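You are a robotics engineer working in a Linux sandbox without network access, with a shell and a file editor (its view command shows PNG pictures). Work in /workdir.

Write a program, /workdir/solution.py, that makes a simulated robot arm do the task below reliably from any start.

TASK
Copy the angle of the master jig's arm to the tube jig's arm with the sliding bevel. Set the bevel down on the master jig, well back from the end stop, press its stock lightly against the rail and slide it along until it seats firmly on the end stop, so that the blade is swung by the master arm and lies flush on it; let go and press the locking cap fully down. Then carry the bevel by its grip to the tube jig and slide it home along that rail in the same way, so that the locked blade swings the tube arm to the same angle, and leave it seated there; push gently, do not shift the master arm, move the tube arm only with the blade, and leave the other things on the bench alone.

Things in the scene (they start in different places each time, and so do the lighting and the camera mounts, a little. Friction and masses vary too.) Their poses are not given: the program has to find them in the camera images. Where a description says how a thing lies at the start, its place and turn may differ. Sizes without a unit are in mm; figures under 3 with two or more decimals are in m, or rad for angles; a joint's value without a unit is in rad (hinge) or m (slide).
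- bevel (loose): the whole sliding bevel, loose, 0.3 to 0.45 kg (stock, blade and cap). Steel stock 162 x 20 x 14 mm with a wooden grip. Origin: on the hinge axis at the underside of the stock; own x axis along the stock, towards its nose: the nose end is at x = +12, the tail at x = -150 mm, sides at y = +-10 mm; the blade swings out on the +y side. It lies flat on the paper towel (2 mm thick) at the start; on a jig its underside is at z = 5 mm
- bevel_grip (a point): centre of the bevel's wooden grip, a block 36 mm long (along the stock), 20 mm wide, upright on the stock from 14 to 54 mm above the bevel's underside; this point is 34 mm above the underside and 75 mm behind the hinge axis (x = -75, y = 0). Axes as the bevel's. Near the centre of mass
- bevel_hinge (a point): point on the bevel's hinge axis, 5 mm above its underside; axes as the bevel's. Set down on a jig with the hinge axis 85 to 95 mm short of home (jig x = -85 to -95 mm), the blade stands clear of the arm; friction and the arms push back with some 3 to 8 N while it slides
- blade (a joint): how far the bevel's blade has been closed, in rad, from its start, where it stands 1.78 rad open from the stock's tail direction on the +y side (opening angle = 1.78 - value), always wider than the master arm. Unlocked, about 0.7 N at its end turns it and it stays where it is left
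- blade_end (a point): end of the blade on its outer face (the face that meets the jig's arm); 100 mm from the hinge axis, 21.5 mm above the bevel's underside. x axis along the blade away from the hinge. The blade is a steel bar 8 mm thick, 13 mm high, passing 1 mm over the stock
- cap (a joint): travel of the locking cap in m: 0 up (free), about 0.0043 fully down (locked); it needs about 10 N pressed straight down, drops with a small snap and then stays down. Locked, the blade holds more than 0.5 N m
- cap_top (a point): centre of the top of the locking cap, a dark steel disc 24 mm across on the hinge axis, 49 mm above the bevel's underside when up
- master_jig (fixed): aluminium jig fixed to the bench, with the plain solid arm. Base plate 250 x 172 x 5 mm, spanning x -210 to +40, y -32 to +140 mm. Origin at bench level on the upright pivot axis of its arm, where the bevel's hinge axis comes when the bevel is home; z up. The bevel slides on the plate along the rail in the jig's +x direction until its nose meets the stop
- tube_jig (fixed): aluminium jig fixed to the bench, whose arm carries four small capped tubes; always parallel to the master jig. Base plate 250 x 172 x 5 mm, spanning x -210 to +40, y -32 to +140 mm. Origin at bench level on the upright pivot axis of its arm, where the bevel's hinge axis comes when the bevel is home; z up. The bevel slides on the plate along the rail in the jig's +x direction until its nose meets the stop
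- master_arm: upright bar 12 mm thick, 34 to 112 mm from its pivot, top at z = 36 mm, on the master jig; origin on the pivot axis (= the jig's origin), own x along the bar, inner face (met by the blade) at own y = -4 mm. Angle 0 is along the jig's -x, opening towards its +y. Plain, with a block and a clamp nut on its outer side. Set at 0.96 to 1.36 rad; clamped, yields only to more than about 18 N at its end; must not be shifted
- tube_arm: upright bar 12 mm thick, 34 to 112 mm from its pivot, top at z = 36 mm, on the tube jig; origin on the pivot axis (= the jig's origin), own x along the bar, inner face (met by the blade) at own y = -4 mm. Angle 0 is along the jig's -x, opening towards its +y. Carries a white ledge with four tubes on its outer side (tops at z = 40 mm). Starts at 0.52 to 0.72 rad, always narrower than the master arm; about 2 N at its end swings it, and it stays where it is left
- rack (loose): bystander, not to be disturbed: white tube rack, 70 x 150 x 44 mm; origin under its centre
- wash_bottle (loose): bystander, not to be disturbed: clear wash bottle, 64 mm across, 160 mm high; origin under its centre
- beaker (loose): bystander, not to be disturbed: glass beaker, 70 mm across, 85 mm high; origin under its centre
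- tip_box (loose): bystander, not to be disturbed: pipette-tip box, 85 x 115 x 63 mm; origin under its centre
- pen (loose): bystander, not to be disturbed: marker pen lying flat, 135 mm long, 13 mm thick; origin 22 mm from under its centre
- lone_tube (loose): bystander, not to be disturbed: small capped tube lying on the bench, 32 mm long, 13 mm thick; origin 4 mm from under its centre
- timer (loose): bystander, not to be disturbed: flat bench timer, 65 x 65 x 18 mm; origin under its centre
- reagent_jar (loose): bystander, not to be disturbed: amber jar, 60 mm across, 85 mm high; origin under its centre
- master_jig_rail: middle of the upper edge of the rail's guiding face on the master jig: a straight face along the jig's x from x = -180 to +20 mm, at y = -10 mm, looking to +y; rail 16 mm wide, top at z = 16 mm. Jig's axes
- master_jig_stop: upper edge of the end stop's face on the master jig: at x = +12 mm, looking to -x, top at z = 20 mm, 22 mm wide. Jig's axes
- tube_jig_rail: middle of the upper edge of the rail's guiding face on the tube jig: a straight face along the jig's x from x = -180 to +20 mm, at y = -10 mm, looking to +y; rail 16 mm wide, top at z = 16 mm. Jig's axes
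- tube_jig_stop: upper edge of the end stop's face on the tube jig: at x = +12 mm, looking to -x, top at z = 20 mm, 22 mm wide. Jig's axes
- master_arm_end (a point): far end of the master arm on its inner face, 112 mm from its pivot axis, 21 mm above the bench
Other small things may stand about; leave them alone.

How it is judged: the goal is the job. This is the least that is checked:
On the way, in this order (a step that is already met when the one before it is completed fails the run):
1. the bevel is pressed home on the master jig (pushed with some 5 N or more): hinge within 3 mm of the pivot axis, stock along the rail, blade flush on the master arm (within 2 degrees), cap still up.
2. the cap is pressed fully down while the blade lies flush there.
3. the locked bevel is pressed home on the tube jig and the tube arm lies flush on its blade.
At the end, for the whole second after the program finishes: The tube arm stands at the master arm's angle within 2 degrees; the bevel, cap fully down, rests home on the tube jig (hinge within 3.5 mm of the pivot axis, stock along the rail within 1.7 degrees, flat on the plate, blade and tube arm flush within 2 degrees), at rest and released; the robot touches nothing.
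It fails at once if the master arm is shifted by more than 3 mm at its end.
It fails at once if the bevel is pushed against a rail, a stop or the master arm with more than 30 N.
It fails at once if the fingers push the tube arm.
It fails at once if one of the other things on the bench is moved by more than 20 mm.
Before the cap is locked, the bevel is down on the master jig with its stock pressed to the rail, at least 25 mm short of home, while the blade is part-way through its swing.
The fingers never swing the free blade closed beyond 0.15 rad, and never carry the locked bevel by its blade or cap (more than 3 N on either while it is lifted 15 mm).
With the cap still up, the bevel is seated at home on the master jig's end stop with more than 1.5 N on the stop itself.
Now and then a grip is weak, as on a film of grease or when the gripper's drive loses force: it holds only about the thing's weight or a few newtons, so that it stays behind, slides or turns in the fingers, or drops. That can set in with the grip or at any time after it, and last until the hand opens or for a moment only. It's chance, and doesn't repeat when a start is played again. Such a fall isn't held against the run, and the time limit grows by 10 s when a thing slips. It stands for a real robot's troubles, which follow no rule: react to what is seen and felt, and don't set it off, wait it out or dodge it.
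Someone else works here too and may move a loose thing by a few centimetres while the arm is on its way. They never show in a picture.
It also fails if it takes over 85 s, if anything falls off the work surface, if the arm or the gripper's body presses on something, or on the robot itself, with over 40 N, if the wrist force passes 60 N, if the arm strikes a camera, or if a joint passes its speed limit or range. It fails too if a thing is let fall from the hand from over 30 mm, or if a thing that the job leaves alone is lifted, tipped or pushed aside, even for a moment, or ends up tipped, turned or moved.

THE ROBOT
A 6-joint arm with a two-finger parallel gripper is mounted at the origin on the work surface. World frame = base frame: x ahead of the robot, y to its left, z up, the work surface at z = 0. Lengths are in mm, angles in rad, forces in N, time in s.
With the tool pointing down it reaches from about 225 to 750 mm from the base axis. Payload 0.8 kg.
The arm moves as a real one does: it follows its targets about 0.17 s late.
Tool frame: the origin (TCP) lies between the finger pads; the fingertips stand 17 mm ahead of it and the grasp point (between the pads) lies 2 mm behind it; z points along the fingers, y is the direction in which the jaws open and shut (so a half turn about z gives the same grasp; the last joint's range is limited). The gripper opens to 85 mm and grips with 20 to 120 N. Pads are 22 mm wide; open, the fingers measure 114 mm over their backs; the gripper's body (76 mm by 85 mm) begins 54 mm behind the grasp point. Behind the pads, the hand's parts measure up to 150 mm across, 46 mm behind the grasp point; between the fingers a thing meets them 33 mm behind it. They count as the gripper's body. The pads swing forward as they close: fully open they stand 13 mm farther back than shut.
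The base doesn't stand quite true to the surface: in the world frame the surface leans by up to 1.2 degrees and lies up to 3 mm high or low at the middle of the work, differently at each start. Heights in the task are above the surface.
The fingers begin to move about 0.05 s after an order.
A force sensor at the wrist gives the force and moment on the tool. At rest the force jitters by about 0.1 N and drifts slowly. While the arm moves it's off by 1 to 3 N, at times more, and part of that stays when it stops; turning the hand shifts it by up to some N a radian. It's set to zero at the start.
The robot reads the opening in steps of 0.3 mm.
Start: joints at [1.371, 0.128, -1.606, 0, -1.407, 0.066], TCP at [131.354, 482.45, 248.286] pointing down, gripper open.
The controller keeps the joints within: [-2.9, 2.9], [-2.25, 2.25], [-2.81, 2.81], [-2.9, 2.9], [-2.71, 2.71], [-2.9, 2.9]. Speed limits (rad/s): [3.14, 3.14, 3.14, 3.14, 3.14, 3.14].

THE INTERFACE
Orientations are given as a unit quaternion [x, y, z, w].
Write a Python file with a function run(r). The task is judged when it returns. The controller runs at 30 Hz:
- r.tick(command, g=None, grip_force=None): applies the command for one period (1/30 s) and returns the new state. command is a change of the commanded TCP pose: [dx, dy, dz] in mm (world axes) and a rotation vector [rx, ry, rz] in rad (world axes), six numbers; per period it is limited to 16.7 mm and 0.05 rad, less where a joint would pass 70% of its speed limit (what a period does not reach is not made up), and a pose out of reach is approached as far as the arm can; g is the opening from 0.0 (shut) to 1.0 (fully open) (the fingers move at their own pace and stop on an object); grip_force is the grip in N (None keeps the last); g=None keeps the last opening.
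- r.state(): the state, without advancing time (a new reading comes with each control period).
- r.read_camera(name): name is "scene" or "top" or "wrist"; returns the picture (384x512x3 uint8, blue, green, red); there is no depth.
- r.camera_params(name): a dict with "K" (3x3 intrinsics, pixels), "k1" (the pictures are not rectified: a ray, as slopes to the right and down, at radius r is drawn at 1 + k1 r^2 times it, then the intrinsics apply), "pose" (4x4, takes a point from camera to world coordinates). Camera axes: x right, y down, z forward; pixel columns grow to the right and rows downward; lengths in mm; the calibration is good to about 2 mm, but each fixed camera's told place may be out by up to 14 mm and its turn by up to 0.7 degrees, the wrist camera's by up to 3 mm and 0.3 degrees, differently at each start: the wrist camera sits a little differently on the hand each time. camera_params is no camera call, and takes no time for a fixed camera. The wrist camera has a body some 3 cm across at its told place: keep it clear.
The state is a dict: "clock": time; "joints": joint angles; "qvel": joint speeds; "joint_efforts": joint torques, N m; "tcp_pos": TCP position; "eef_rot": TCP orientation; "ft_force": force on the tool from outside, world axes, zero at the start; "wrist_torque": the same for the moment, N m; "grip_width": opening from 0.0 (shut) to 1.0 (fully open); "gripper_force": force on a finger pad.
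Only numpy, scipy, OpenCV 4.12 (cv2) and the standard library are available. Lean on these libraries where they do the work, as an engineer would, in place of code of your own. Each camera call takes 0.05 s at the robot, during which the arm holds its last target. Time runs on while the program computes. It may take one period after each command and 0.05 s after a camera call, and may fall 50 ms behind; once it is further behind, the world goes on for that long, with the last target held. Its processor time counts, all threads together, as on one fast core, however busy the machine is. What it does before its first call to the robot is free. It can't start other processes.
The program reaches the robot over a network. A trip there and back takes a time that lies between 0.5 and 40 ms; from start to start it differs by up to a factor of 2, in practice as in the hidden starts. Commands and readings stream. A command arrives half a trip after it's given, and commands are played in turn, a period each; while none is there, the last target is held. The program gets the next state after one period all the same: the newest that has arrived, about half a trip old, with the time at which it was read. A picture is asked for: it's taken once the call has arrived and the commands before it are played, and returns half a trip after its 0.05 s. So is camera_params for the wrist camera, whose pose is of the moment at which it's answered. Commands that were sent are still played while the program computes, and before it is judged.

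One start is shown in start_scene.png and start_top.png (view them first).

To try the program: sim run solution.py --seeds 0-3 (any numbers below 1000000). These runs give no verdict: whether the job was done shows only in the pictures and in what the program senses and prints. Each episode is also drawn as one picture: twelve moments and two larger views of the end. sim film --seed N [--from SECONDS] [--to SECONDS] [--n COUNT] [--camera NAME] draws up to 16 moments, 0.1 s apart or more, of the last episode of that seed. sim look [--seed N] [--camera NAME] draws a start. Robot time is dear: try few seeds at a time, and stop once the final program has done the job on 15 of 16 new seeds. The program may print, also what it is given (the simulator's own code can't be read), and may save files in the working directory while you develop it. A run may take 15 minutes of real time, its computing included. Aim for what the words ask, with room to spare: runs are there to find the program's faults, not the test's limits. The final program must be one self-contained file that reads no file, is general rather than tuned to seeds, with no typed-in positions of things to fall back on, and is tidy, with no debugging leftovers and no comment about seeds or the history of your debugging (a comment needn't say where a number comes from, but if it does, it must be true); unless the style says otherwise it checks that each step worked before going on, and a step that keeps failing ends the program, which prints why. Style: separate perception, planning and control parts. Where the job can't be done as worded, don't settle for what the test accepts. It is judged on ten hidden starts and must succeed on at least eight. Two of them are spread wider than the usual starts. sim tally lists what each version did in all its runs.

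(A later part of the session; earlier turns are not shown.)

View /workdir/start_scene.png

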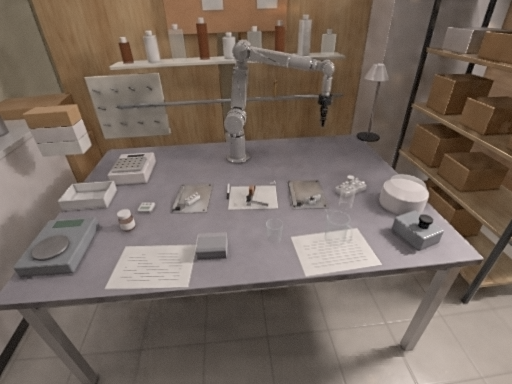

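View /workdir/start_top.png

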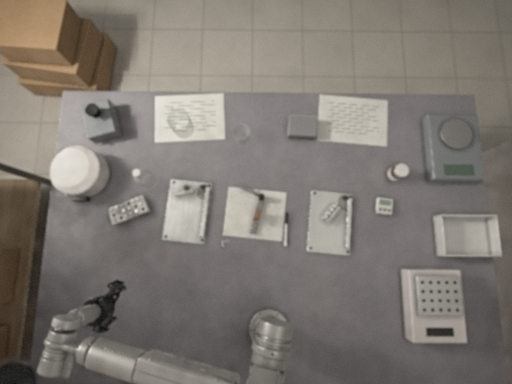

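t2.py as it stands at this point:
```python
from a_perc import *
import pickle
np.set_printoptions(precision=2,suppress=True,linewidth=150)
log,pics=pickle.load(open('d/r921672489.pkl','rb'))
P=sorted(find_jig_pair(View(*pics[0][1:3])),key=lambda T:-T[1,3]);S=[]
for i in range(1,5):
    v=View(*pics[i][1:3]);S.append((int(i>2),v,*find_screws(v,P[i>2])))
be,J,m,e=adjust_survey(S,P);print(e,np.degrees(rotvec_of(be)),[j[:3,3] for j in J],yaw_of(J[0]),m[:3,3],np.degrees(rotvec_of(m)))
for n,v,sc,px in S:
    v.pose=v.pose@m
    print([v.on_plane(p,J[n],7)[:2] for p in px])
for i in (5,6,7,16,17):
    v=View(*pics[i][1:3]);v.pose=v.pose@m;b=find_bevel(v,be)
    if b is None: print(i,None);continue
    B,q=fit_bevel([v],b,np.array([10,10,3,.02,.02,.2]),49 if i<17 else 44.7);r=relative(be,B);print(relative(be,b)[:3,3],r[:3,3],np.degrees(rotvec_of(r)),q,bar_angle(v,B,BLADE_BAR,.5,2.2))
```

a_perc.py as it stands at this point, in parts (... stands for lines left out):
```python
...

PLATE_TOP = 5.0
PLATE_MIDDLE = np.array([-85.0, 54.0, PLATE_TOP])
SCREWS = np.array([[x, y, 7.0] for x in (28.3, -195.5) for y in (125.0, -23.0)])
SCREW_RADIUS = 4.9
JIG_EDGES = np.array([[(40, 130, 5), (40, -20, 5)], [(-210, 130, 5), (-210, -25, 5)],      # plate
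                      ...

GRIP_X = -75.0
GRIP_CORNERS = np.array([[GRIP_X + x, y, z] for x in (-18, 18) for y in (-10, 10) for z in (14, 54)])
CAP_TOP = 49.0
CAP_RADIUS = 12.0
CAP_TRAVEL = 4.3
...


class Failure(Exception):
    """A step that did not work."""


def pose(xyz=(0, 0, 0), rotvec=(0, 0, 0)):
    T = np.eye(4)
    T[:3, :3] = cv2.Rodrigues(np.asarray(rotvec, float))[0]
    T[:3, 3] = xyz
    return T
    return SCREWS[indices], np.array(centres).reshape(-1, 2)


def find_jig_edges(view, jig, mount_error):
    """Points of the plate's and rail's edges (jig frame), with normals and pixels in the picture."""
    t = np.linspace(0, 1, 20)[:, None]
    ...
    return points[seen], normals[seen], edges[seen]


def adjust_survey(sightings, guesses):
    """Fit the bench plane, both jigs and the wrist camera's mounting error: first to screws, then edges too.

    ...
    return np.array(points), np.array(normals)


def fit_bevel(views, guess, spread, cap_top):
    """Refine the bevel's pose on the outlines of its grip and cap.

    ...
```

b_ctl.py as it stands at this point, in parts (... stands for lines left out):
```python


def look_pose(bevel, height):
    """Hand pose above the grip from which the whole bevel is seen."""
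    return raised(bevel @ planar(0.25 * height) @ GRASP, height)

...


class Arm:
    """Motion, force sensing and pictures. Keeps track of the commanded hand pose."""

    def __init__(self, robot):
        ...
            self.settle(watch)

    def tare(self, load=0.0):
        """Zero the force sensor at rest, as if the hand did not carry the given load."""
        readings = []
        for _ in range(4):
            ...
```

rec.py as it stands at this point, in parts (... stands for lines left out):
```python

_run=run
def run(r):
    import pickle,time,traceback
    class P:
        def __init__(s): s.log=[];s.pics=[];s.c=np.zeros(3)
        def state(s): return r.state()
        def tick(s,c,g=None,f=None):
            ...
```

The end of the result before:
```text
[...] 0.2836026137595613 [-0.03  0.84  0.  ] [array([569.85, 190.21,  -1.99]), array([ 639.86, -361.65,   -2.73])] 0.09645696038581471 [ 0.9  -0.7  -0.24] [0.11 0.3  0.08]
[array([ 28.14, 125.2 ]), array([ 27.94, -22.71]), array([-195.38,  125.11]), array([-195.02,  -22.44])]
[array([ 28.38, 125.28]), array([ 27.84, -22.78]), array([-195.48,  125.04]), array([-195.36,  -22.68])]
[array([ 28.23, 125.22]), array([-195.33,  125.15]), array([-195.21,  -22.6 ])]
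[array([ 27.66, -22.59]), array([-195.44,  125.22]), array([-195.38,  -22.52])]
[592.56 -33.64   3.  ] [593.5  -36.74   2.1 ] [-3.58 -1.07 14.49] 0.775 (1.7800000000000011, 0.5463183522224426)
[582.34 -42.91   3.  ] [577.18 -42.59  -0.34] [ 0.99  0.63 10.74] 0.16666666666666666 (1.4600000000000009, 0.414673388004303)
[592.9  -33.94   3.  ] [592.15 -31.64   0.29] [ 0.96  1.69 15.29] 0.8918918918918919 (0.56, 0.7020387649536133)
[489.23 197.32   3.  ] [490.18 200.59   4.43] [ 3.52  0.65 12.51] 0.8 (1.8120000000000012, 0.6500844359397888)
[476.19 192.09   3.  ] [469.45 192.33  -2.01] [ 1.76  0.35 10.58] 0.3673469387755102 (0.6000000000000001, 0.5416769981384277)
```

```bash
cd /workdir; cat >> t2.py <<'E'
def over(v,B,cap=49,z=4,w=130,h=260):
    c=v.project(apply(B,(-45,0,45)));o=np.clip(c-(w/2,h/2),0,(512-w,384-h)).astype(int)
    im=cv2.convertScaleAbs(cv2.resize(v.image[o[1]:o[1]+h,o[0]:o[0]+w],None,fx=z,fy=z,interpolation=cv2.INTER_CUBIC),alpha=1.4)
    X=np.vstack([grip_outline(v,B)[0],12*circle(24)+(0,0,cap),[(x,y,14) for x in(-20,-40,-110,-130,-150) for y in(-10,10)]])
    for p in v.project(apply(B,X)): cv2.circle(im,tuple(((p-o+.5)*z).astype(int)),2,(0,255,0),-1)
    return im
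L=[]
for i in (5,7,16):
    v=View(*pics[i][1:3]);v.pose=v.pose@m;b=find_bevel(v,be)
    B,q=fit_bevel([v],b,np.array([10,10,3,.02,.02,.2]),49);L.append(over(v,B,w=130 if i!=7 else 240,h=300,z=3))
cv2.imwrite('m.png',np.hstack(L))
E
python3 t2.py >/dev/null
```

View /workdir/m.png

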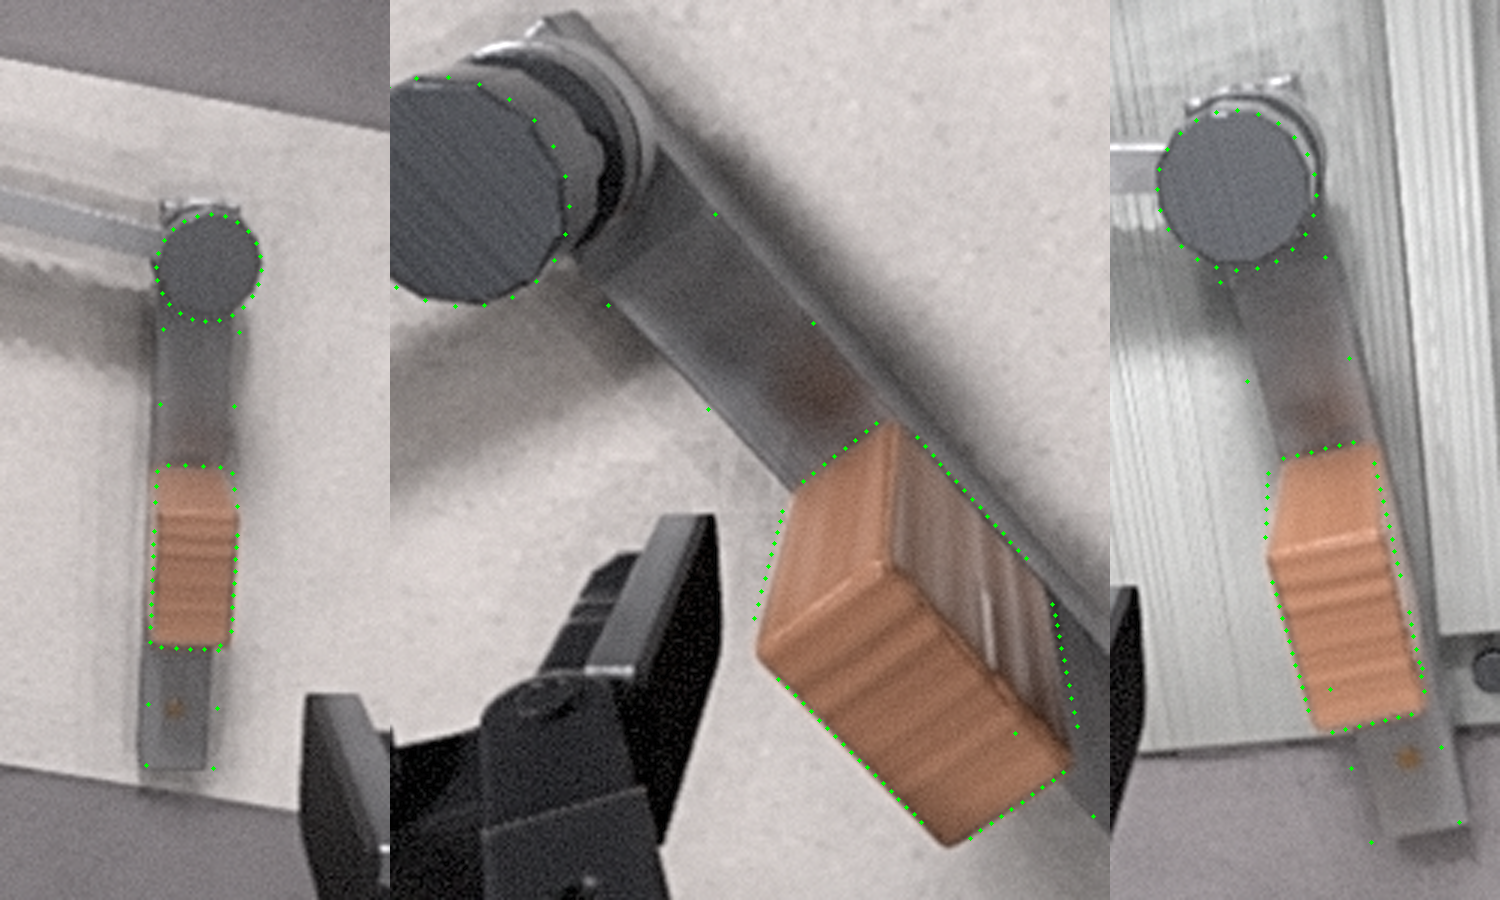

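```bash
cd /workdir; python3 - <<'E'
s=open('a_perc.py').read()
def rep(a,b):
    global s
    assert a in s,a
    s=s.replace(a,b)
def between(a,b,new):
    global s
    i=s.index(a);j=s.index(b,i) if b else len(s);s=s[:i]+new+s[j:]
rep("for x in (28.3, -195.5) for y in (125.0, -23.0)","for x in (28.1, -195.4) for y in (125.2, -22.7)")
rep("CAP_TOP = 49.0","""STOCK_EDGES = np.array([[(-20, y, 14), (-52, y, 14)] for y in (-10, 10)], float)
CAP_TOP = 49.0""")
between("def find_jig_edges","def adjust_survey",'''def line_points(view, frame, lines, count, mount_error=None):
    """Points spread along straight edges of a thing, with their pixels and normals in the picture."""
    t = np.linspace(0, 1, count)[:, None]
    points = np.vstack([a + t * (b - a) for a, b in lines])
    ahead = points + np.repeat(0.01 * (lines[:, 1] - lines[:, 0]), count, axis=0)
    pixels = view.project(apply(frame, points), mount_error)
    along = view.project(apply(frame, ahead), mount_error) - pixels
    return points, pixels, along[:, ::-1] * (1, -1) / np.linalg.norm(along, axis=1, keepdims=True)


def find_jig_edges(view, jig, mount_error):
    """Points of the plate's and rail's edges (jig frame), with normals and pixels in the picture."""
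    points, pixels, normals = line_points(view, jig, JIG_EDGES, 20, mount_error)
    edges, steps = find_edges(view.light, pixels, normals, 2, 0)
    seen = steps > 0.04
    return points[seen], normals[seen], edges[seen]


''')
between("def fit_bevel",None,'''# How far a guess of the bevel's pose may be out: three shifts and three turns at the grip, in its own axes.
LYING_FLAT = np.array([10, 10, 1.0, 0.002, 0.002, 0.2])
LYING_ANYHOW = np.array([10, 10, 10, 0.08, 0.08, 0.2])
BETWEEN_PADS = np.array([8, 2, 8, 0.002, 0.1, 0.01])


def fit_bevel(view, guess, spread, cap_top):
    """Refine the bevel's pose on the outlines of its grip, cap and stock.

    Returns (pose, share of the grip's or cap's outline, whichever is less, that lies on edges).
    """
    centre = planar(GRIP_X, 0, 34)
    before, after = guess @ centre, np.linalg.inv(centre)
    rim = (CAP_RADIUS - 0.15) * circle(40) + (0, 0, cap_top)
    scale = view.K[0, 0] / (view.pose[2, 3] - guess[2, 3] - CAP_TOP)

    def placed(p):
        return before @ pose(p[:3], p[3:]) @ after

    def misses(p):
        T = placed(p)
        return [((view.project(apply(T, points)) - edges) * normals).sum(axis=1)[seen] / scale
                for points, normals, edges, seen in outlines]

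    p = np.zeros(6)
    for reach in (7.0, 3.5, 1.5):
        bevel = placed(p)
        parts = [(*grip_outline(view, bevel), view.warmth, -1, 0.02),
                 (rim, outward_normals(view.project(apply(bevel, rim))), view.light, +1, 0.03)]
        if reach < 5:
            parts.append((*line_points(view, bevel, STOCK_EDGES, 8)[::2], view.light, 0, 0.05))
        outlines = []
        for points, normals, channel, sign, least in parts:
            edges, steps = find_edges(channel, view.project(apply(bevel, points)), normals, reach * scale, sign)
            outlines.append((points, normals, edges, steps > least))
        p = least_squares(lambda p: np.append(0.4 * robust(np.concatenate(misses(p)) / (reach / 5)), p / spread),
                          p, x_scale=spread, ftol=1e-3, max_nfev=10).x
    share = min(np.sum(np.abs(m) < 1.2) / len(outline[0]) for m, outline in zip(misses(p), outlines[:2]))
    return placed(p), float(share)


def flattened(bevel, plane, z):
    """The bevel's pose laid flat at height z of the plane, with its grip staying where it is."""
    local = relative(plane, bevel)
    grip = apply(local, (GRIP_X, 0, 45))
    return plane @ planar(*grip[:2], z, yaw_of(local)) @ planar(-GRIP_X)


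def measure_bevel(view, guess, bench, cap_top):
    """The pose of the bevel lying free: (pose, outline share, whether it lies flat)."""
    loose, loose_share = fit_bevel(view, guess, LYING_ANYHOW, cap_top)
    flat, flat_share = fit_bevel(view, flattened(loose, bench, 3.5), LYING_FLAT, cap_top)
    if flat_share > loose_share - 0.1 and tilt_of(relative(bench, loose)) < 0.09:
        return flat, flat_share, True
    return loose, loose_share, False

''')
rep('''    """A step that did not work."""
''','''    """A step that did not work."""


class Slip(Failure):
    """The bevel has moved in the fingers or left them."""
''')
open('a_perc.py','w').write(s)
E
cat > b_ctl.py <<'E'

# ------------------------------------------------------------------ planning

POINT_DOWN = pose(rotvec=(np.pi, 0, 0))
GRASP = planar(GRIP_X, 0, 36) @ POINT_DOWN      # the hand in the bevel's frame
SET_DOWN_X = -94.0                              # hinge on the jig, clear of the arm
TRAVERSE_X = -120.0                             # hinge while crossing the bench, behind both arms
RAIL_GAP = 3.5                                  # between stock and rail when setting down
CARRY_HEIGHT = 48.0                             # bevel's underside above the bench
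CLOSE_LOOK, FAR_LOOK = 58.0, 150.0              # hand above its grasp pose


def raised(T, height):
    return planar(z=height) @ T


def survey_poses(jig, turns):
    """Hand poses from which the wrist camera sees a whole jig. The turns reveal how the camera is mounted."""
    return [jig @ planar(*PLATE_MIDDLE[:2], 235, turn) @ planar(22) @ POINT_DOWN for turn in turns]


def look_pose(bevel, height):
    """Hand pose above the grip from which the whole bevel is seen."""
    return bevel @ planar(0.2 * height, 0, height) @ GRASP


def press_pose(bevel, gap):
    """Hand pose with the shut fingertips a gap above the raised cap."""
    return bevel @ planar(z=CAP_TOP + FINGERTIP + gap) @ POINT_DOWN


def in_lane(bevel, jig):
    """Whether the bevel lies on the jig such that it can be slid home from where it is."""
    local = relative(jig, bevel)
    return -110 < local[0, 3] < 4 and -3 < local[1, 3] < 7 and abs(yaw_of(local)) < 0.03


def lift_off(bevel, jigs):
    """Bevel pose just off its support, and off the rail, stop and arm if it lies against them."""
    if any(in_lane(bevel, jig) for jig in jigs):
        return bevel @ planar(-8, 2.5, 11)
    return raised(bevel, 11)


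def carry_route(bevel, jig):
    """Bevel poses from lift-off to above the set-down place, passing behind the jigs' arms."""
    local = relative(jig, bevel)
    x, y = local[:2, 3]
    route = [flattened(bevel, jig, CARRY_HEIGHT)]
    if abs(y - RAIL_GAP) > 30:
        route += [jig @ planar(TRAVERSE_X, y, CARRY_HEIGHT), jig @ planar(TRAVERSE_X, RAIL_GAP, CARRY_HEIGHT)]
    return route + [jig @ planar(SET_DOWN_X, RAIL_GAP, CARRY_HEIGHT)]


# ------------------------------------------------------------------- control

PERIOD = 1 / 30
LAG = 0.17
FULL_OPENING = 85.0
APPROACH_OPENING = 52.0
GRIP_FORCE = 80.0
BEVEL_WEIGHT = 3.7
DOWN_FORCE = 1.5        # on the plate, beyond the bevel's weight
RAIL_FORCE = 4.5
SEAT_FORCE = 14.0
CAP_FORCE = 17.0
JAM_FORCE = 22.0


class Arm:
    """Motion, force sensing and pictures. Keeps track of the commanded hand pose."""

    def __init__(self, robot):
        self.robot = robot
        self.state = robot.state()
        self.target = self.hand
        self.mount_error = np.eye(4)
        self.zero = np.zeros(6)
        self.opening, self.grip_force = 1.0, GRIP_FORCE

    @property
    def hand(self):
        return pose(self.state["tcp_pos"], Rotation.from_quat(self.state["eef_rot"]).as_rotvec())

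    @property
    def width(self):
        return self.state["grip_width"] * FULL_OPENING

    @property
    def wrench(self):
        return np.r_[self.state["ft_force"], self.state["wrist_torque"]] - self.zero

    def force(self, frame):
        """Force on the hand in the frame's axes."""
        return self.wrench[:3] @ frame[:3, :3]

    def step(self, T):
        command = np.r_[T[:3, 3] - self.target[:3, 3], rotvec_of(T @ np.linalg.inv(self.target))]
        self.state = self.robot.tick(command, self.opening, self.grip_force)
        self.target = T

    def nudge(self, frame, shift):
        """One period: shift the target along the frame's axes."""
        self.step(pose(frame[:3, :3] @ shift) @ self.target)

    def wait(self, seconds):
        for _ in range(round(seconds / PERIOD)):
            self.step(self.target)

    def move(self, goal, speed=450.0, watch=None):
        """A smooth straight move; watch is called after each period and may raise."""
        start = self.target
        shift, turn = goal[:3, 3] - start[:3, 3], rotvec_of(goal @ np.linalg.inv(start))
        length = np.linalg.norm(shift)
        duration = max(1.57 * length / speed, 1.57 * np.linalg.norm(turn) / 1.3, np.sqrt(length / 300), 0.1)
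        for u in 0.5 - 0.5 * np.cos(np.linspace(0, np.pi, int(duration / PERIOD) + 2)[1:]):
            T = pose(rotvec=u * turn) @ start
            T[:3, 3] = start[:3, 3] + u * shift
            self.step(T)
            if watch:
                watch()

    def settle(self, watch=None):
        for n in range(30):
            if n > 4 and np.abs(self.state["qvel"]).max() < 0.008:
                break
            self.step(self.target)
            if watch:
                watch()

    def arrive(self, goal, speed=450.0, watch=None):
        """Move and come to rest, taking out the error that joint friction leaves."""
        self.move(goal, speed, watch)
        self.settle(watch)
        if np.linalg.norm((goal - self.hand)[:2, 3]) > 1.0:
            self.move(goal @ relative(self.hand, self.target), watch=watch)
            self.settle(watch)

    def halt(self):
        """Pull the target back to where the hand is."""
        way = self.hand[:3, 3] - self.target[:3, 3]
        periods = int(np.linalg.norm(way) / 8) + 1
        for _ in range(periods):
            self.nudge(np.eye(4), way / periods)

    def touch(self, frame, direction, speed, force, travel):
        """Creep along a direction of the frame until it resists with the force. Returns whether it did."""
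        direction = np.asarray(direction, float)
        for _ in range(int(travel / speed / PERIOD) + 1):
            if -self.force(frame) @ direction > force:
                self.nudge(frame, -direction * speed * LAG * 0.8)
                return True
            self.nudge(frame, direction * speed * PERIOD)
        return False

    def tare(self, load=0.0):
        """Zero the force sensor at rest, as if the hand did not carry the given load."""
        readings = []
        for _ in range(4):
            self.step(self.target)
            readings.append(self.wrench)
        self.zero = self.zero + np.mean(readings, axis=0) + (0, 0, load, 0, 0, 0)

    def set_fingers(self, width, force=GRIP_FORCE):
        self.opening, self.grip_force = width / FULL_OPENING, force

    def wait_for_fingers(self):
        self.wait(0.15)
        widths = []
        while len(widths) < 45 and (len(widths) < 4 or np.ptp(widths[-4:]) > 0.35):
            self.step(self.target)
            widths.append(self.width)

    def look(self, camera="wrist"):
        view = View(self.robot.read_camera(camera), self.robot.camera_params(camera))
        if camera == "wrist":
            view.pose = view.pose @ self.mount_error
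        self.state = self.robot.state()
        return view


class Hold:
    """The bevel in the fingers: where it sits, whether it stays there, and the moves made with it."""

    def __init__(self, arm, bevel, cap_top):
        self.arm, self.cap_top = arm, cap_top
        arm.tare()
        arm.set_fingers(0)
        arm.wait_for_fingers()
        if abs(arm.width - 20) > 3:
            raise Failure(f"the fingers closed to {arm.width:.0f} mm, not on the grip's sides")
        self.width = arm.width
        seat = relative(arm.hand @ POINT_DOWN, bevel)
        self.in_hand = POINT_DOWN @ pose((seat[0, 3], 0, seat[2, 3]), (0, rotvec_of(seat)[1], 0))
        self.seen, share = self.measure(self.in_hand)
        if share < 0.5:
            raise Failure("the bevel is not seen between the fingers")

    @property
    def bevel(self):
        return self.arm.hand @ self.in_hand

    def hand_for(self, bevel):
        return bevel @ np.linalg.inv(self.in_hand)

    def measure(self, guess):
        view = self.arm.look()
        hand = view.pose @ self.arm.hand_in_camera
        bevel, share = fit_bevel(view, hand @ guess, BETWEEN_PADS, self.cap_top)
        return relative(hand, bevel), share

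    def feel(self):
        if self.arm.width < self.width - 5:
            raise Slip("the bevel left the fingers")

    def check(self):
        """Compare the bevel's place in the fingers with that at the grasp."""
        self.feel()
        seen, share = self.measure(self.seen)
        marks = np.array([(0, 0, CAP_TOP), (GRIP_X, 0, 34)])
        shift = np.abs(apply(seen, marks) - apply(self.seen, marks)).max()
        log('check',share,shift)
        if share < 0.45 or shift > 2.5:
            raise Slip("the bevel slid in the fingers")

    def lift(self, goal):
        self.arm.move(self.hand_for(goal), watch=self.feel)
        self.arm.settle(self.feel)
        self.check()

    def carry(self, route):
        for bevel in route:
            self.arm.move(self.hand_for(bevel), 330, self.feel)
        self.arm.settle(self.feel)
        self.check()

    def set_down(self, jig):
        arm = self.arm
        arm.arrive(self.hand_for(jig @ planar(SET_DOWN_X, RAIL_GAP, PLATE_TOP + 6)), 150, self.feel)
        arm.tare(BEVEL_WEIGHT)
        self.check()
        if not arm.touch(jig, (0, 0, -1), 7, -1.0, 14):
            raise Slip("the plate was not felt under the bevel")
        log('down',relative(jig,self.bevel)[:3,3])

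    def push(self, jig, speed):
        """One period of sliding at a speed, yielding so as to bear lightly on the plate and the rail."""
        self.feel()
        force = self.arm.force(jig)
        sideways = np.clip(1.1 * (force[1] - RAIL_FORCE), -6, 6)
        upwards = np.clip(0.35 * (force[2] - DOWN_FORCE), -3, 3)
        self.arm.nudge(jig, PERIOD * np.array([speed, sideways, upwards]))
        self.n=getattr(self,'n',0)+1
        if self.n%6==0 and VERBOSE: log('  p',relative(jig,self.bevel)[:3,3],np.degrees(rotvec_of(relative(jig,self.bevel))),force,self.arm.wrench[5],round(speed,1))
        if np.abs(force).max() > JAM_FORCE:
            self.arm.halt()
            raise Failure("the bevel jammed on the jig")
        return force, relative(jig, self.bevel)[:3, 3]

    def press_to_rail(self, jig):
        for _ in range(150):
            force, hinge = self.push(jig, 0.0)
            if force[1] > RAIL_FORCE - 1 and hinge[1] < 2.5:
                return
            if hinge[1] < -4:
                break
        raise Slip("the rail was not felt beside the stock")

    def slide_home(self, jig):
        """Slide along the rail, slowly at the end, until the stop has held against the seating force."""
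        hinge = relative(jig, self.bevel)[:3, 3]
        checked, speed, resistance, firm = hinge[0], 0.0, 0.0, 0
        for _ in range(450):
            wanted = np.clip(2.0 * (-4 - hinge[0]), 4, 28)
            wanted = min(wanted, (0.8 if hinge[0] > -5 else 3.0) * (SEAT_FORCE + 1.5 - resistance))
            speed = min(wanted, speed + 3)
            force, hinge = self.push(jig, speed)
            resistance += 0.5 * (-force[0] - resistance)
            firm = firm + 1 if resistance > SEAT_FORCE else 0
            if firm > 8:
                self.check()
                log('seated',hinge,force)
                if hinge[0] < -4:
                    raise Failure(f"the bevel stuck {-hinge[0]:.0f} mm short of the stop")
                return
            if hinge[0] > 5:
                raise Slip("the hand went on without feeling the stop")
            if checked + 18 < hinge[0] < -8:
                self.check()
                checked = hinge[0]
        raise Failure("the bevel did not seat on the stop")

    def ease_off(self, jig):
        for _ in range(20):
            if -self.arm.force(jig)[0] < 8:
                break
            self.push(jig, -5.0)

    def put_down(self, bench):
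        """Lower a bevel that has slipped, if it still hangs in the fingers, until it is borne."""
        arm = self.arm
        arm.halt()
        arm.settle()
        height = relative(bench, self.bevel)[2, 3]
        if arm.width < self.width - 5 or height < PLATE_TOP + 3:
            return
        seen, share = self.measure(self.seen)
        for _ in range(2):
            if share < 0.5:
                seen, share = self.measure(seen)
        if share >= 0.5:
            self.in_hand = seen @ relative(self.seen, self.in_hand)
            clearance = relative(bench, self.bevel @ planar(GRIP_X))[2, 3]
            log('put_down',clearance,np.degrees(tilt_of(relative(bench,self.bevel))))
            if clearance < PLATE_TOP + 2:
                return
            arm.move(self.hand_for(flattened(self.bevel, bench, min(clearance, PLATE_TOP + 8))), 120)
            arm.settle()
            height = min(clearance, PLATE_TOP + 8)
        arm.tare()
        arm.touch(bench, (0, 0, -1), 15, 2.5, height + 2)


def press_cap(arm, bevel):
    """Press the cap with the shut fingertips. Returns the hand's heights on meeting and on leaving it."""
    def height():
        return relative(bevel, arm.hand)[2, 3]

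    arm.set_fingers(0, 30)
    arm.move(press_pose(bevel, 30))
    arm.wait_for_fingers()
    arm.arrive(press_pose(bevel, 6), 150)
    arm.tare()
    met = None
    for _ in range(150):
        force = arm.force(bevel)[2]
        if met is None and force > 3:
            met = height()
        if force > CAP_FORCE - 1 or height() < CAP_TOP + FINGERTIP - CAP_TRAVEL - 6:
            break
        arm.nudge(bevel, (0, 0, -PERIOD * np.clip(1.2 * (CAP_FORCE - force), 2, 8)))
    arm.wait(0.3)
    pressed = arm.force(bevel)[2]
    log('cap',met,height(),arm.force(bevel))
    for _ in range(60):
        if arm.force(bevel)[2] < 3:
            break
        arm.nudge(bevel, (0, 0, PERIOD * 8))
    left = height()
    log('left',left)
    arm.move(raised(arm.target, 25))
    arm.set_fingers(APPROACH_OPENING)
    if met is None or pressed < CAP_FORCE - 4:
        raise Failure("the cap was not felt under the fingertips")
    return met, left

E
cat > c_job.py <<'E'

# ----------------------------------------------------------------------- job

ANGLE_TOLERANCE = np.radians(1.6)


class Job:
    def __init__(self, robot):
        self.arm = Arm(robot)
        self.parking = self.arm.hand
        self.bench = self.master = self.tube = self.master_angle = None
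        self.bevel = None               # where it was last seen or held
        self.sighting = None            # (view, whether it lies flat), while that close look is fresh
        self.cap_top = CAP_TOP
        self.cap_met = None

    def do(self):
        self.attempt("survey", self.survey, 2)
        self.attempt("seating on the master jig", lambda: self.seat(self.master), 5)
        self.attempt("locking", self.lock, 3)
        self.attempt("seating on the tube jig", lambda: self.seat(self.tube), 5)

    def attempt(self, name, step, tries):
        for _ in range(tries):
            try:
                step()
                print(f"{self.arm.state['clock']:5.1f} s  {name}: done")
                return
            except Failure as why:
                print(f"{self.arm.state['clock']:5.1f} s  {name}: {why}")
        raise Failure(f"{name} failed {tries} times")

    def survey(self):
        """Find the jigs roughly from overhead, measure them with the wrist camera and tell them apart."""
        arm = self.arm
        if self.bevel is not None:
            arm.arrive(self.parking)
        overhead = arm.look("top")
        guesses = sorted(find_jig_pair(overhead), key=lambda jig: np.linalg.norm((jig - arm.hand)[:2, 3]))
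        self.bevel = find_bevel(overhead, np.eye(4))
        if self.bevel is None:
            self.bevel = (guesses[0] + guesses[1]) / 2
        sightings = []
        for n, turns in enumerate(((0.9, 0.0), (-0.6, 0.1))):
            for hand in survey_poses(guesses[n], turns):
                arm.move(hand)
                arm.settle()
                view = arm.look()
                sightings.append((n, view, *find_screws(view, guesses[n])))
            if sum(len(screws) for _, _, screws, _ in sightings[-2:]) < 5:
                raise Failure("too few of a jig's screws were seen")
        self.bench, jigs, mount_error, miss = adjust_survey(sightings, guesses)
        log('survey',[len(s[2]) for s in sightings],miss,np.degrees(rotvec_of(self.bench)),[j[:3,3] for j in jigs],np.degrees(yaw_of(jigs[0])),mount_error[:3,3],np.degrees(rotvec_of(mount_error)))
        if miss > 0.8:
            raise Failure("the views of the jigs do not agree")
        wide, narrow = [[], []], [[], []]
        for n, view, _, _ in sightings:
            view.pose = view.pose @ mount_error
            for found, (low, high) in ((wide, MASTER_ANGLES), (narrow, TUBE_ANGLES)):
                found[n].append(bar_angle(view, jigs[n], ARM_BAR, low - 0.1, high + 0.1))
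        log('arms',np.array(wide).ravel(),np.array(narrow).ravel())
        m = int(np.argmax((np.mean(wide, axis=1) - np.mean(narrow, axis=1))[:, 1]))
        if np.ptp(np.array(wide[m])[:, 0]) > 0.03:
            raise Failure("the master arm's angle could not be read")
        self.master, self.tube = jigs[m], jigs[1 - m]
        self.master_angle = np.mean(wide[m], axis=0)[0]
        arm.mount_error = arm.mount_error @ mount_error

    def look_from(self, height):
        """Look at the bevel from a height above where it is thought to be. Returns whether it was seen."""
        arm = self.arm
        arm.set_fingers(APPROACH_OPENING)
        arm.move(look_pose(flattened(self.bevel, self.bench, 3.5), height))
        arm.settle()
        view = arm.look()
        guess = find_bevel(view, self.bench)
        if guess is None:
            log('none')
            return False
        bevel, share, flat = measure_bevel(view, guess, self.bench, self.cap_top)
        log('look',height,relative(self.master,bevel)[:3,3],relative(self.tube,bevel)[:3,3],np.degrees(rotvec_of(relative(self.tube,bevel))),share,flat)
        if share < 0.4:
            return False
        off = relative(self.bevel, bevel)
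        in_line = abs(off[1, 3]) < 8 and abs(off[0, 3]) < 12 and abs(yaw_of(off)) < 0.1
        self.bevel = bevel
        self.sighting = (view, flat) if height == CLOSE_LOOK and in_line and share > 0.55 else None
        return True

    def locate(self, height=FAR_LOOK):
        """End above the bevel with a close look along it, searching from higher up if need be."""
        self.sighting = None
        for _ in range(6):
            if self.look_from(height):
                if self.sighting:
                    return
                height = CLOSE_LOOK
            elif height == CLOSE_LOOK:
                height = FAR_LOOK
            else:
                self.find_from_overhead()
        raise Failure("the bevel was not seen clearly")

    def find_from_overhead(self):
        self.arm.move(raised(self.arm.target, self.parking[2, 3] - self.arm.target[2, 3]))
        self.arm.arrive(self.parking)
        bevel = find_bevel(self.arm.look("top"), self.bench)
        if bevel is None:
            raise Failure("the bevel was not found on the bench")
        self.bevel = bevel
        self.arm.move(raised(look_pose(bevel, FAR_LOOK), 50))

    def grasp(self):
        """Come down around the grip and close. Returns (the hold, whether the bevel lay flat)."""
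        arm = self.arm
        if self.sighting is None:
            self.locate()
        flat, self.sighting = self.sighting[1], None
        if tilt_of(self.bevel) > 0.5:
            raise Failure("the bevel has fallen over")

        def unhindered():
            if np.linalg.norm(arm.force(self.bench)) > 10:
                arm.halt()
                raise Failure("the fingers met something on the way down")

        arm.tare()
        arm.move(self.bevel @ planar(z=42) @ GRASP, watch=unhindered)
        arm.arrive(self.bevel @ GRASP, 90, unhindered)
        bevel, share = fit_bevel(arm.look(), self.bevel, LYING_FLAT, self.cap_top)
        off = relative(self.bevel, bevel) @ planar(GRIP_X)
        log('at',share,off[:3,3],yaw_of(off))
        if share < 0.5 or np.hypot(off[0, 3] - GRIP_X, off[1, 3]) > 4 or abs(yaw_of(off)) > 0.06:
            raise Failure("the bevel is no longer where it was seen")
        self.bevel = bevel
        return Hold(arm, bevel, self.cap_top), flat

    def let_go(self):
        """Open the fingers and draw them straight up, clear of the grip."""
        arm = self.arm
        arm.set_fingers(APPROACH_OPENING)
        arm.wait_for_fingers()
        height = relative(self.bench, arm.target)[2, 3]
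        arm.move(raised(arm.target, max(0.0, GRASP[2, 3] + PLATE_TOP + 45 - height)))

    def seat(self, jig):
        """Take the bevel to the jig, slide it home, let go and check it."""
        for _ in range(2):
            if self.handle(jig):
                self.check_home(jig)
                return
        raise Failure("the bevel does not come to lie flat on the jig")

    def handle(self, jig):
        """One grasp. A bevel that lay askew is only set down, to be grasped afresh. Returns whether it was slid."""
        hold = None
        try:
            hold, flat = self.grasp()
            if flat and in_lane(self.bevel, jig):
                local = relative(jig, hold.bevel)
                self.arm.move(hold.hand_for(flattened(hold.bevel, jig, local[2, 3]) @ planar(GRIP_X, yaw=-yaw_of(local)) @ planar(-GRIP_X)))
            else:
                hold.lift(lift_off(hold.bevel, (self.master, self.tube)))
                hold.carry(carry_route(hold.bevel, jig))
                hold.set_down(jig)
            if flat:
                hold.press_to_rail(jig)
                hold.slide_home(jig)
                hold.ease_off(jig)
        except Failure:
            if hold:
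                hold.put_down(self.bench)
                self.bevel = hold.bevel
            self.let_go()
            raise
        self.bevel = hold.bevel
        self.let_go()
        return flat

    def check_home(self, jig):
        """The bevel must lie home on the jig, with the blade and the jig's arm at the master arm's angle."""
        if self.sighting is None:
            self.locate(CLOSE_LOOK)
        view, flat = self.sighting
        local = relative(jig, self.bevel)
        home = jig @ planar(z=PLATE_TOP)
        blade = bar_angle(view, home, BLADE_BAR, 0.6, 1.9)
        arm = bar_angle(view, jig, ARM_BAR, 0.4, 1.6)
        log('home',local[:3,3],np.degrees(yaw_of(local)),'blade',blade,'arm',arm,'master',self.master_angle)
        if not flat or np.hypot(*local[:2, 3]) > 2.5 or abs(yaw_of(local)) > 0.025:
            raise Failure("the bevel does not lie home")
        for name, angle in (("blade", blade[0]), ("arm", arm[0])):
            if abs(angle - self.master_angle) > ANGLE_TOLERANCE:
                raise Failure(f"the {name} stands {np.degrees(angle - self.master_angle):+.1f} degrees off")

    def lock(self):
        """Press the cap down, feel that it stays there, and see that the bevel has not moved."""
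        if self.cap_top == CAP_TOP:
            self.check_home(self.master)
            self.sighting = None
            met, left = press_cap(self.arm, self.bevel)
            self.cap_met = self.cap_met or met
            if self.cap_met - left < CAP_TRAVEL - 1:
                raise Failure(f"the cap stayed down only {self.cap_met - left:.1f} mm")
            self.cap_top = CAP_TOP - CAP_TRAVEL
        self.sighting = None
        self.check_home(self.master)


def run(r):
    try:
        Job(r).do()
    except Failure as why:
        print("Stopped:", why)
E
python3 - <<'E'
s=open('/workdir/b_ctl.py').read()
s=s.replace('''        view = self.arm.look()
        hand = view.pose @ self.arm.hand_in_camera
        bevel, share = fit_bevel(view, hand @ guess, BETWEEN_PADS, self.cap_top)
        return relative(hand, bevel), share
''','''        """The bevel's pose in the hand as the wrist camera sees it, and the share of its outline found."""
        view = self.arm.look()
        hand = view.pose @ self.hand_in_camera
        bevel, share = fit_bevel(view, hand @ guess, BETWEEN_PADS, self.cap_top)
        return relative(hand, bevel), share
''').replace('''        self.seen, share = self.measure(self.in_hand)
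''','''        view = arm.look()
        self.hand_in_camera = relative(view.pose, arm.hand)
        seen, share = fit_bevel(view, self.bevel, BETWEEN_PADS, cap_top)
        self.seen = relative(arm.hand, seen)
        log('held',self.width,share,self.in_hand[:3,3],self.seen[:3,3],np.degrees(rotvec_of(relative(self.in_hand,self.seen))),arm.wrench[:3])
''')
open('/workdir/b_ctl.py','w').write(s)
s=open('/workdir/rec.py').read()
s=s.replace("_run=run\n","""_run=run
VERBOSE=VERB
np.set_printoptions(precision=2,suppress=True,linewidth=200)
def log(*a):
    f=lambda x: round(float(x),3) if isinstance(x,(float,np.floating)) else tuple(f(y) for y in x) if isinstance(x,tuple) else x
    print('   %.1f'%_R.state()['clock'],*[f(x) for x in a])
""").replace("    import pickle,time,traceback\n","    import pickle,time,traceback\n    global _R;_R=r\n")
open('/workdir/rec.py','w').write(s)
E
cat > mk.sh <<'E'
(cat a_perc.py b_ctl.py c_job.py; echo "VERB=${1:-0}"; cat rec.py) > dev.py
E
sh mk.sh 1; sim run dev.py --seeds 1
```

```text
seed 1: stopped at 85.00 s: out of time (85.0 s, 0.6 s of it while the program computed)
  peaks (forces smoothed over 0.04 s; joint_speed as a share of its limit): {'wrist_N': 20.12, 'joint_speed': 0.67}
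  printed:
       7.8 survey [4, 4, 3, 3] 0.313 [-0.05  0.93  0.  ] [array([570.03, 189.99,  -1.75]), array([ 639.96, -361.62,   -2.42])] 5.598 [ 1.55 -0.89 -0.3 ] [0.05 0.23 0.03]
       7.8 arms [1.26 1.22 1.26 1.18 0.93 0.38 0.92 0.36] [0.81 0.28 0.8  0.3  0.6  1.12 0.6  1.06]
      7.7 s  survey: done
       9.3 look 150.0 [   0.78 -225.32    2.57] [-15.01 330.48   2.57] [-0.06 -0.02  8.83] 0.719 True
       10.3 look 58.0 [   1.2 -225.2    2.8] [-14.59 330.6    2.8 ] [-0.01  0.02  8.54] 0.925 True
       11.8 at 0.96 [-75.38   0.17  -0.59] 0.001
       12.4 held 18.891 0.973 [74.25  0.   37.64] [73.11 -0.73 39.62] [-0.01  1.72  0.05] [-0.97  1.2   7.33]
       13.1 check 0.95 0.384
       15.9 check 0.959 0.205
       16.9 check 0.95 0.562
       18.0 down [-93.73   3.79   5.39]
       18.2   p [-93.56   3.89   5.42] [ 0.01 -0.11  0.02] [-0.85 -0.43  5.13] -0.019 0.0
       18.4   p [-93.51   3.78   5.42] [ 0.03 -0.11  0.09] [-0.01  0.95  1.84] -0.01 0.0
       18.6   p [-93.63   2.31   5.42] [ 0.03 -0.1   0.03] [0.11 0.83 1.56] -0.013 0.0
       18.8   p [-93.73   1.1    5.4 ] [ 0.03 -0.09 -0.  ] [0.32 0.61 1.42] 0.003 0.0
       19.0   p [-93.79   0.16   5.39] [ 0.02 -0.08 -0.02] [0.45 0.65 1.06] -0.003 0.0
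       19.2   p [-93.78   0.11   5.42] [ 0.06 -0.1   0.01] [ 0.47  4.56 -0.48] -0.032 9.0
       19.4   p [-93.5    0.12   5.38] [ 0.1  -0.08  0.02] [-2.28  5.68  2.49] -0.068 27.0
       19.6   p [-89.48   0.12   5.36] [ 0.09 -0.07  0.01] [-1.86  4.35  2.1 ] -0.055 28.0
       19.8   p [-83.63   0.1    5.36] [ 0.09 -0.07 -0.01] [-2.1   4.29  2.42] -0.024 28.0
       20.0   p [-78.09   0.1    5.35] [ 0.09 -0.06 -0.01] [-1.87  4.97  2.12] -0.026 28.0
       20.2 check 0.973 0.553
       20.3   p [-71.04   0.1    5.34] [ 0.08 -0.06 -0.01] [-1.54  5.19  1.99] -0.029 28.0
       20.5   p [-66.83   0.11   5.33] [ 0.07 -0.05 -0.01] [-1.41  5.03  0.84] -0.051 28.0
       20.7   p [-61.24   0.11   5.32] [ 0.07 -0.05 -0.01] [-1.95  4.28  1.52] -0.027 28.0
       20.9 check 0.959 0.594
       20.9   p [-53.42   0.11   5.32] [ 0.07 -0.06 -0.01] [-2.03  4.27  1.21] -0.029 28.0
       21.1   p [-50.04   0.12   5.26] [ 0.05 -0.02 -0.01] [-2.78  4.95  2.12] -0.067 28.0
       21.4   p [-44.67   0.12   5.26] [ 0.05 -0.01 -0.01] [-2.88  4.25  2.03] -0.04 28.0
       21.6   p [-39.09   0.12   5.26] [ 0.05 -0.01 -0.01] [-2.72  4.7   1.66] -0.03 28.0
       21.7 check 0.959 0.189
       21.8   p [-32.89   0.12   5.25] [ 0.05 -0.01 -0.01] [-2.27  4.87  1.88] -0.045 28.0
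       22.0   p [-27.91   0.13   5.24] [ 0.05 -0.01 -0.01] [-2.6   4.15  1.41] -0.026 28.0
       22.2   p [-22.35   0.13   5.23] [ 0.06 -0.01 -0.01] [-2.25  4.67  1.31] -0.041 28.0
       22.4 check 0.973 0.385
       22.5   p [-15.23   0.13   5.24] [ 0.05 -0.02 -0.01] [-1.83  4.43  1.77] -0.046 23.4
       22.7   p [-11.55   0.13   5.23] [ 0.05 -0.01 -0.01] [-2.03  4.24  1.6 ] -0.046 16.5
       22.9   p [-7.89  0.14  5.22] [ 0.05 -0.01 -0.01] [-2.09  4.69  1.7 ] -0.039 8.8
       23.1   p [-5.68  0.14  5.22] [ 0.06 -0.01 -0.01] [-2.32  4.9   1.51] -0.042 4.0
       23.3   p [-4.56  0.14  5.22] [ 0.05 -0.01 -0.01] [-2.27  4.45  1.45] -0.041 4.0
       23.5   p [-3.7   0.14  5.22] [ 0.05 -0.01 -0.01] [-2.14  4.45  1.25] -0.063 4.0
       23.7   p [-2.89  0.14  5.22] [ 0.05 -0.01 -0.01] [-2.33  4.48  1.44] -0.038 4.0
       23.9   p [-2.09  0.14  5.22] [ 0.05 -0.01 -0.01] [-2.13  4.52  1.44] -0.055 4.0
       24.1   p [-1.29  0.14  5.22] [ 0.05 -0.01 -0.01] [-2.37  4.52  1.31] -0.053 4.0
       24.3   p [-0.48  0.14  5.22] [ 0.05 -0.01 -0.01] [-2.23  4.36  1.8 ] -0.059 4.0
       24.5   p [-0.37  0.14  5.09] [0.03 0.09 0.  ] [-5.06  4.7   3.29] -0.074 4.0
       24.7   p [-0.45  0.14  4.94] [-0.01  0.2   0.02] [-8.03  4.85  5.12] -0.095 4.0
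       24.9   p [-0.52  0.14  4.79] [-0.04  0.32  0.03] [-10.8    4.79   6.33] -0.13 4.0
       25.1   p [-0.57  0.14  4.71] [-0.06  0.43  0.03] [-12.75   4.53   7.18] -0.112 2.7
       25.3   p [-0.58  0.14  4.7 ] [-0.07  0.52  0.03] [-14.09   4.61   7.3 ] -0.117 1.4
       25.5   p [-0.56  0.14  4.77] [-0.08  0.56  0.03] [-14.14   4.78   6.27] -0.123 1.0
       25.7 check 0.85 0.75
       25.7 seated [-0.54  0.14  4.82] [-13.99   4.82   5.61]
       25.8   p [-0.54  0.14  4.85] [-0.09  0.6   0.03] [-13.87   4.67   5.01] -0.106 -5.0
       26.0   p [-0.54  0.14  4.86] [-0.09  0.6   0.03] [-13.74   4.81   4.82] -0.106 -5.0
       26.2   p [-0.45  0.12  5.1 ] [-0.06  0.51  0.02] [-9.25  5.15  0.8 ] -0.073 -5.0
       27.7 look 58.0 [-0.19  0.36  4.85] [-15.98 556.16   4.85] [-0.04  0.02 -0.02] 0.825 True
       27.8 home [-0.19  0.36  4.85] -0.021 blade (1.256, 1.312) arm (1.256, 1.289) master 1.26
     27.7 s  seating on the master jig: done
       27.8 home [-0.19  0.36  4.85] -0.021 blade (1.256, 1.312) arm (1.256, 1.289) master 1.26
       31.5 cap 67.262 62.487 [-7.99 -0.73 18.64]
       32.2 left 62.594
       33.5 look 58.0 [-0.97  0.02  3.83] [-16.76 555.82   3.83] [-0.76  1.09  0.08] 0.825 False
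       33.6 home [-0.97  0.02  3.83] 0.076 blade (1.256, 1.302) arm (1.256, 1.31) master 1.26
     33.5 s  locking: the bevel does not lie home
       33.9 look 58.0 [-0.26  0.4   4.76] [-16.04 556.2    4.76] [-0.03  0.01 -0.02] 0.775 True
       33.9 home [-0.26  0.4   4.76] -0.02 blade (1.256, 1.309) arm (1.256, 1.294) master 1.26
     33.9 s  locking: done
       35.4 at 0.85 [-75.31   0.26   0.1 ] -0.001
       36.0 held 18.891 0.875 [74.49  0.   36.86] [73.4  -0.57 38.69] [-0.04  1.62  0.01] [-1.12 -0.98  7.97]
       36.7 check 0.85 0.422
       40.9 check 0.973 1.55
       41.9 check 0.95 0.504
       43.1 down [-93.77   3.75   5.22]
       43.3   p [-93.65   3.58   5.24] [-0.03 -0.11 -0.01] [-0.01  0.99  2.28] -0.03 0.0
       43.5   p [-93.49   2.76   5.27] [-0.05 -0.13 -0.  ] [-0.4   1.45  4.16] -0.019 0.0
       43.7   p [-93.49   2.05   5.26] [-0.04 -0.12  0.  ] [0.45 1.15 4.21] -0.031 0.0
       43.9   p [-93.64   1.41   5.22] [-0.02 -0.1   0.  ] [0.73 1.03 3.77] -0.02 0.0
       44.1   p [-93.83   0.74   5.21] [-0.   -0.08  0.  ] [0.49 0.94 3.35] -0.013 0.0
       44.3   p [-93.93   0.43   5.16] [ 0.05 -0.04  0.01] [0.53 2.51 3.1 ] -0.033 0.0
       44.5   p [-93.94   0.43   5.14] [ 0.1  -0.02  0.02] [0.09 4.54 3.26] -0.046 6.0
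       44.7   p [-93.98   0.42   5.05] [0.17 0.05 0.01] [-1.68  6.14  3.95] -0.006 24.0
       44.9   p [-91.24   0.36   5.  ] [ 0.22  0.1  -0.05] [-2.41  6.46  4.41] 0.027 28.0
       45.1   p [-85.73   0.37   5.04] [ 0.18  0.06 -0.06] [-2.09  5.12  2.48] 0.042 28.0
       45.3   p [-80.08   0.36   5.06] [ 0.15  0.04 -0.07] [-1.81  4.7   1.77] 0.076 28.0
       45.5 check 0.973 1.704
       45.6   p [-72.4    0.43   5.01] [ 0.1   0.09 -0.02] [-3.31  2.83 -1.21] 0.054 28.0
       45.8   p [-68.69   0.41   4.98] [ 0.11  0.11 -0.04] [-4.4   3.81 -0.99] 0.037 28.0
       46.0   p [-63.14   0.42   4.96] [ 0.11  0.12 -0.03] [-4.24  5.25  0.37] -0.02 28.0
       46.2   p [-57.43   0.43   4.97] [ 0.1   0.11 -0.03] [-4.22  5.62  0.06] -0.048 28.0
       46.3 check 0.925 1.131
       46.5   p [-51.3    0.43   4.99] [ 0.07  0.09 -0.03] [-4.34  5.29 -0.03] -0.018 28.0
       46.7   p [-46.05   0.44   4.99] [ 0.06  0.08 -0.03] [-4.19  4.39  0.43] -0.037 28.0
       46.9   p [-40.42   0.44   4.99] [ 0.05  0.08 -0.03] [-3.81  4.72  0.29] -0.04 28.0
       47.0 check 0.95 0.957
       47.1   p [-33.65   0.46   5.  ] [ 0.04  0.06 -0.03] [-3.69  4.78  0.72] -0.059 28.0
       47.3   p [-29.03   0.45   4.99] [ 0.04  0.06 -0.03] [-3.9   4.65  0.84] -0.058 28.0
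       47.5   p [-23.43   0.47   5.  ] [ 0.03  0.06 -0.03] [-3.24  4.6   1.26] -0.065 28.0
       47.8 check 0.875 1.49
       47.8   p [-15.87   0.48   5.  ] [ 0.03  0.05 -0.03] [-3.59  5.24  1.37] -0.075 25.1
       48.0   p [-12.37   0.48   4.99] [ 0.03  0.06 -0.03] [-3.73  4.53  1.28] -0.033 18.1
       48.2   p [-8.45  0.49  4.99] [ 0.03  0.05 -0.03] [-3.25  4.69  0.86] -0.064 10.0
       48.4   p [-5.96  0.49  4.98] [ 0.03  0.06 -0.03] [-3.98  5.09  1.15] -0.069 4.6
       48.6   p [-4.68  0.5   4.98] [ 0.02  0.05 -0.03] [-3.75  4.54  1.4 ] -0.044 4.0
       48.8   p [-3.85  0.5   4.99] [ 0.02  0.05 -0.03] [-3.83  4.48  1.19] -0.058 4.0
       49.0   p [-3.04  0.5   4.99] [ 0.02  0.05 -0.03] [-3.94  4.59  1.39] -0.046 4.0
       49.2   p [-2.25  0.5   4.98] [ 0.02  0.05 -0.03] [-3.87  4.34  1.35] -0.057 4.0
       49.4   p [-1.45  0.5   4.98] [ 0.02  0.05 -0.03] [-3.99  4.47  1.31] -0.059 4.0
       49.6   p [-0.66  0.5   4.98] [ 0.02  0.05 -0.03] [-4.21  4.65  1.3 ] -0.069 4.0
       49.8   p [-0.49  0.5   4.88] [ 0.06  0.12 -0.04] [-6.25  4.86  2.58] -0.018 4.0
       50.0   p [-0.53  0.48  4.79] [ 0.12  0.2  -0.06] [-8.84  5.21  3.81] 0.03 4.0
       50.2   p [-0.58  0.46  4.7 ] [ 0.15  0.29 -0.08] [-11.13   5.41   4.51] 0.077 4.0
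       50.4   p [-0.6   0.45  4.65] [ 0.18  0.38 -0.09] [-12.74   5.56   5.26] 0.109 2.5
       50.6   p [-0.6   0.44  4.65] [ 0.18  0.43 -0.1 ] [-14.06   5.21   5.08] 0.121 1.4
       50.8   p [-0.59  0.44  4.69] [ 0.18  0.46 -0.11] [-14.3    4.91   4.56] 0.166 1.0
       51.0 check 0.95 1.367
       51.0 seated [-0.59  0.43  4.71] [-14.23   4.65   4.23]
       51.1   p [-0.59  0.43  4.73] [ 0.18  0.49 -0.12] [-14.36   4.59   3.98] 0.161 -5.0
       51.3   p [-0.58  0.42  4.74] [ 0.18  0.49 -0.12] [-14.3    4.63   3.8 ] 0.165 -5.0
       51.5   p [-0.54  0.44  4.85] [ 0.14  0.42 -0.11] [-11.28   2.8    2.25] 0.098 -5.0
       51.7   p [-0.5   0.47  4.96] [ 0.08  0.34 -0.07] [-8.68  1.8   0.51] 0.0 -5.0
       53.3 look 58.0 [-105.68 -506.6     3.82] [-121.47   49.2     3.82] [  0.01  -0.01 132.2 ] 0.196 True
       54.4 look 150.0 [-127.84 -491.86    3.19] [-143.63   63.94    3.19] [ -0.01   0.01 133.82] 0.206 True
       62.8 look 150.0 [  16.68 -561.08    2.24] [ 0.89 -5.28  2.24] [-0.   -0.02 -0.52] 0.775 True
       66.8 none
       67.8 none
       77.0 look 150.0 [  22.54 -562.22    2.36] [ 6.75 -6.42  2.36] [ 0.11 -5.72  4.27] 0.625 False
     77.0 s  seating on the tube jig: the bevel was not seen clearly
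       80.9 none
seed 1 drawn, picture: /workdir/pics/film_30_1.png
1 run
```

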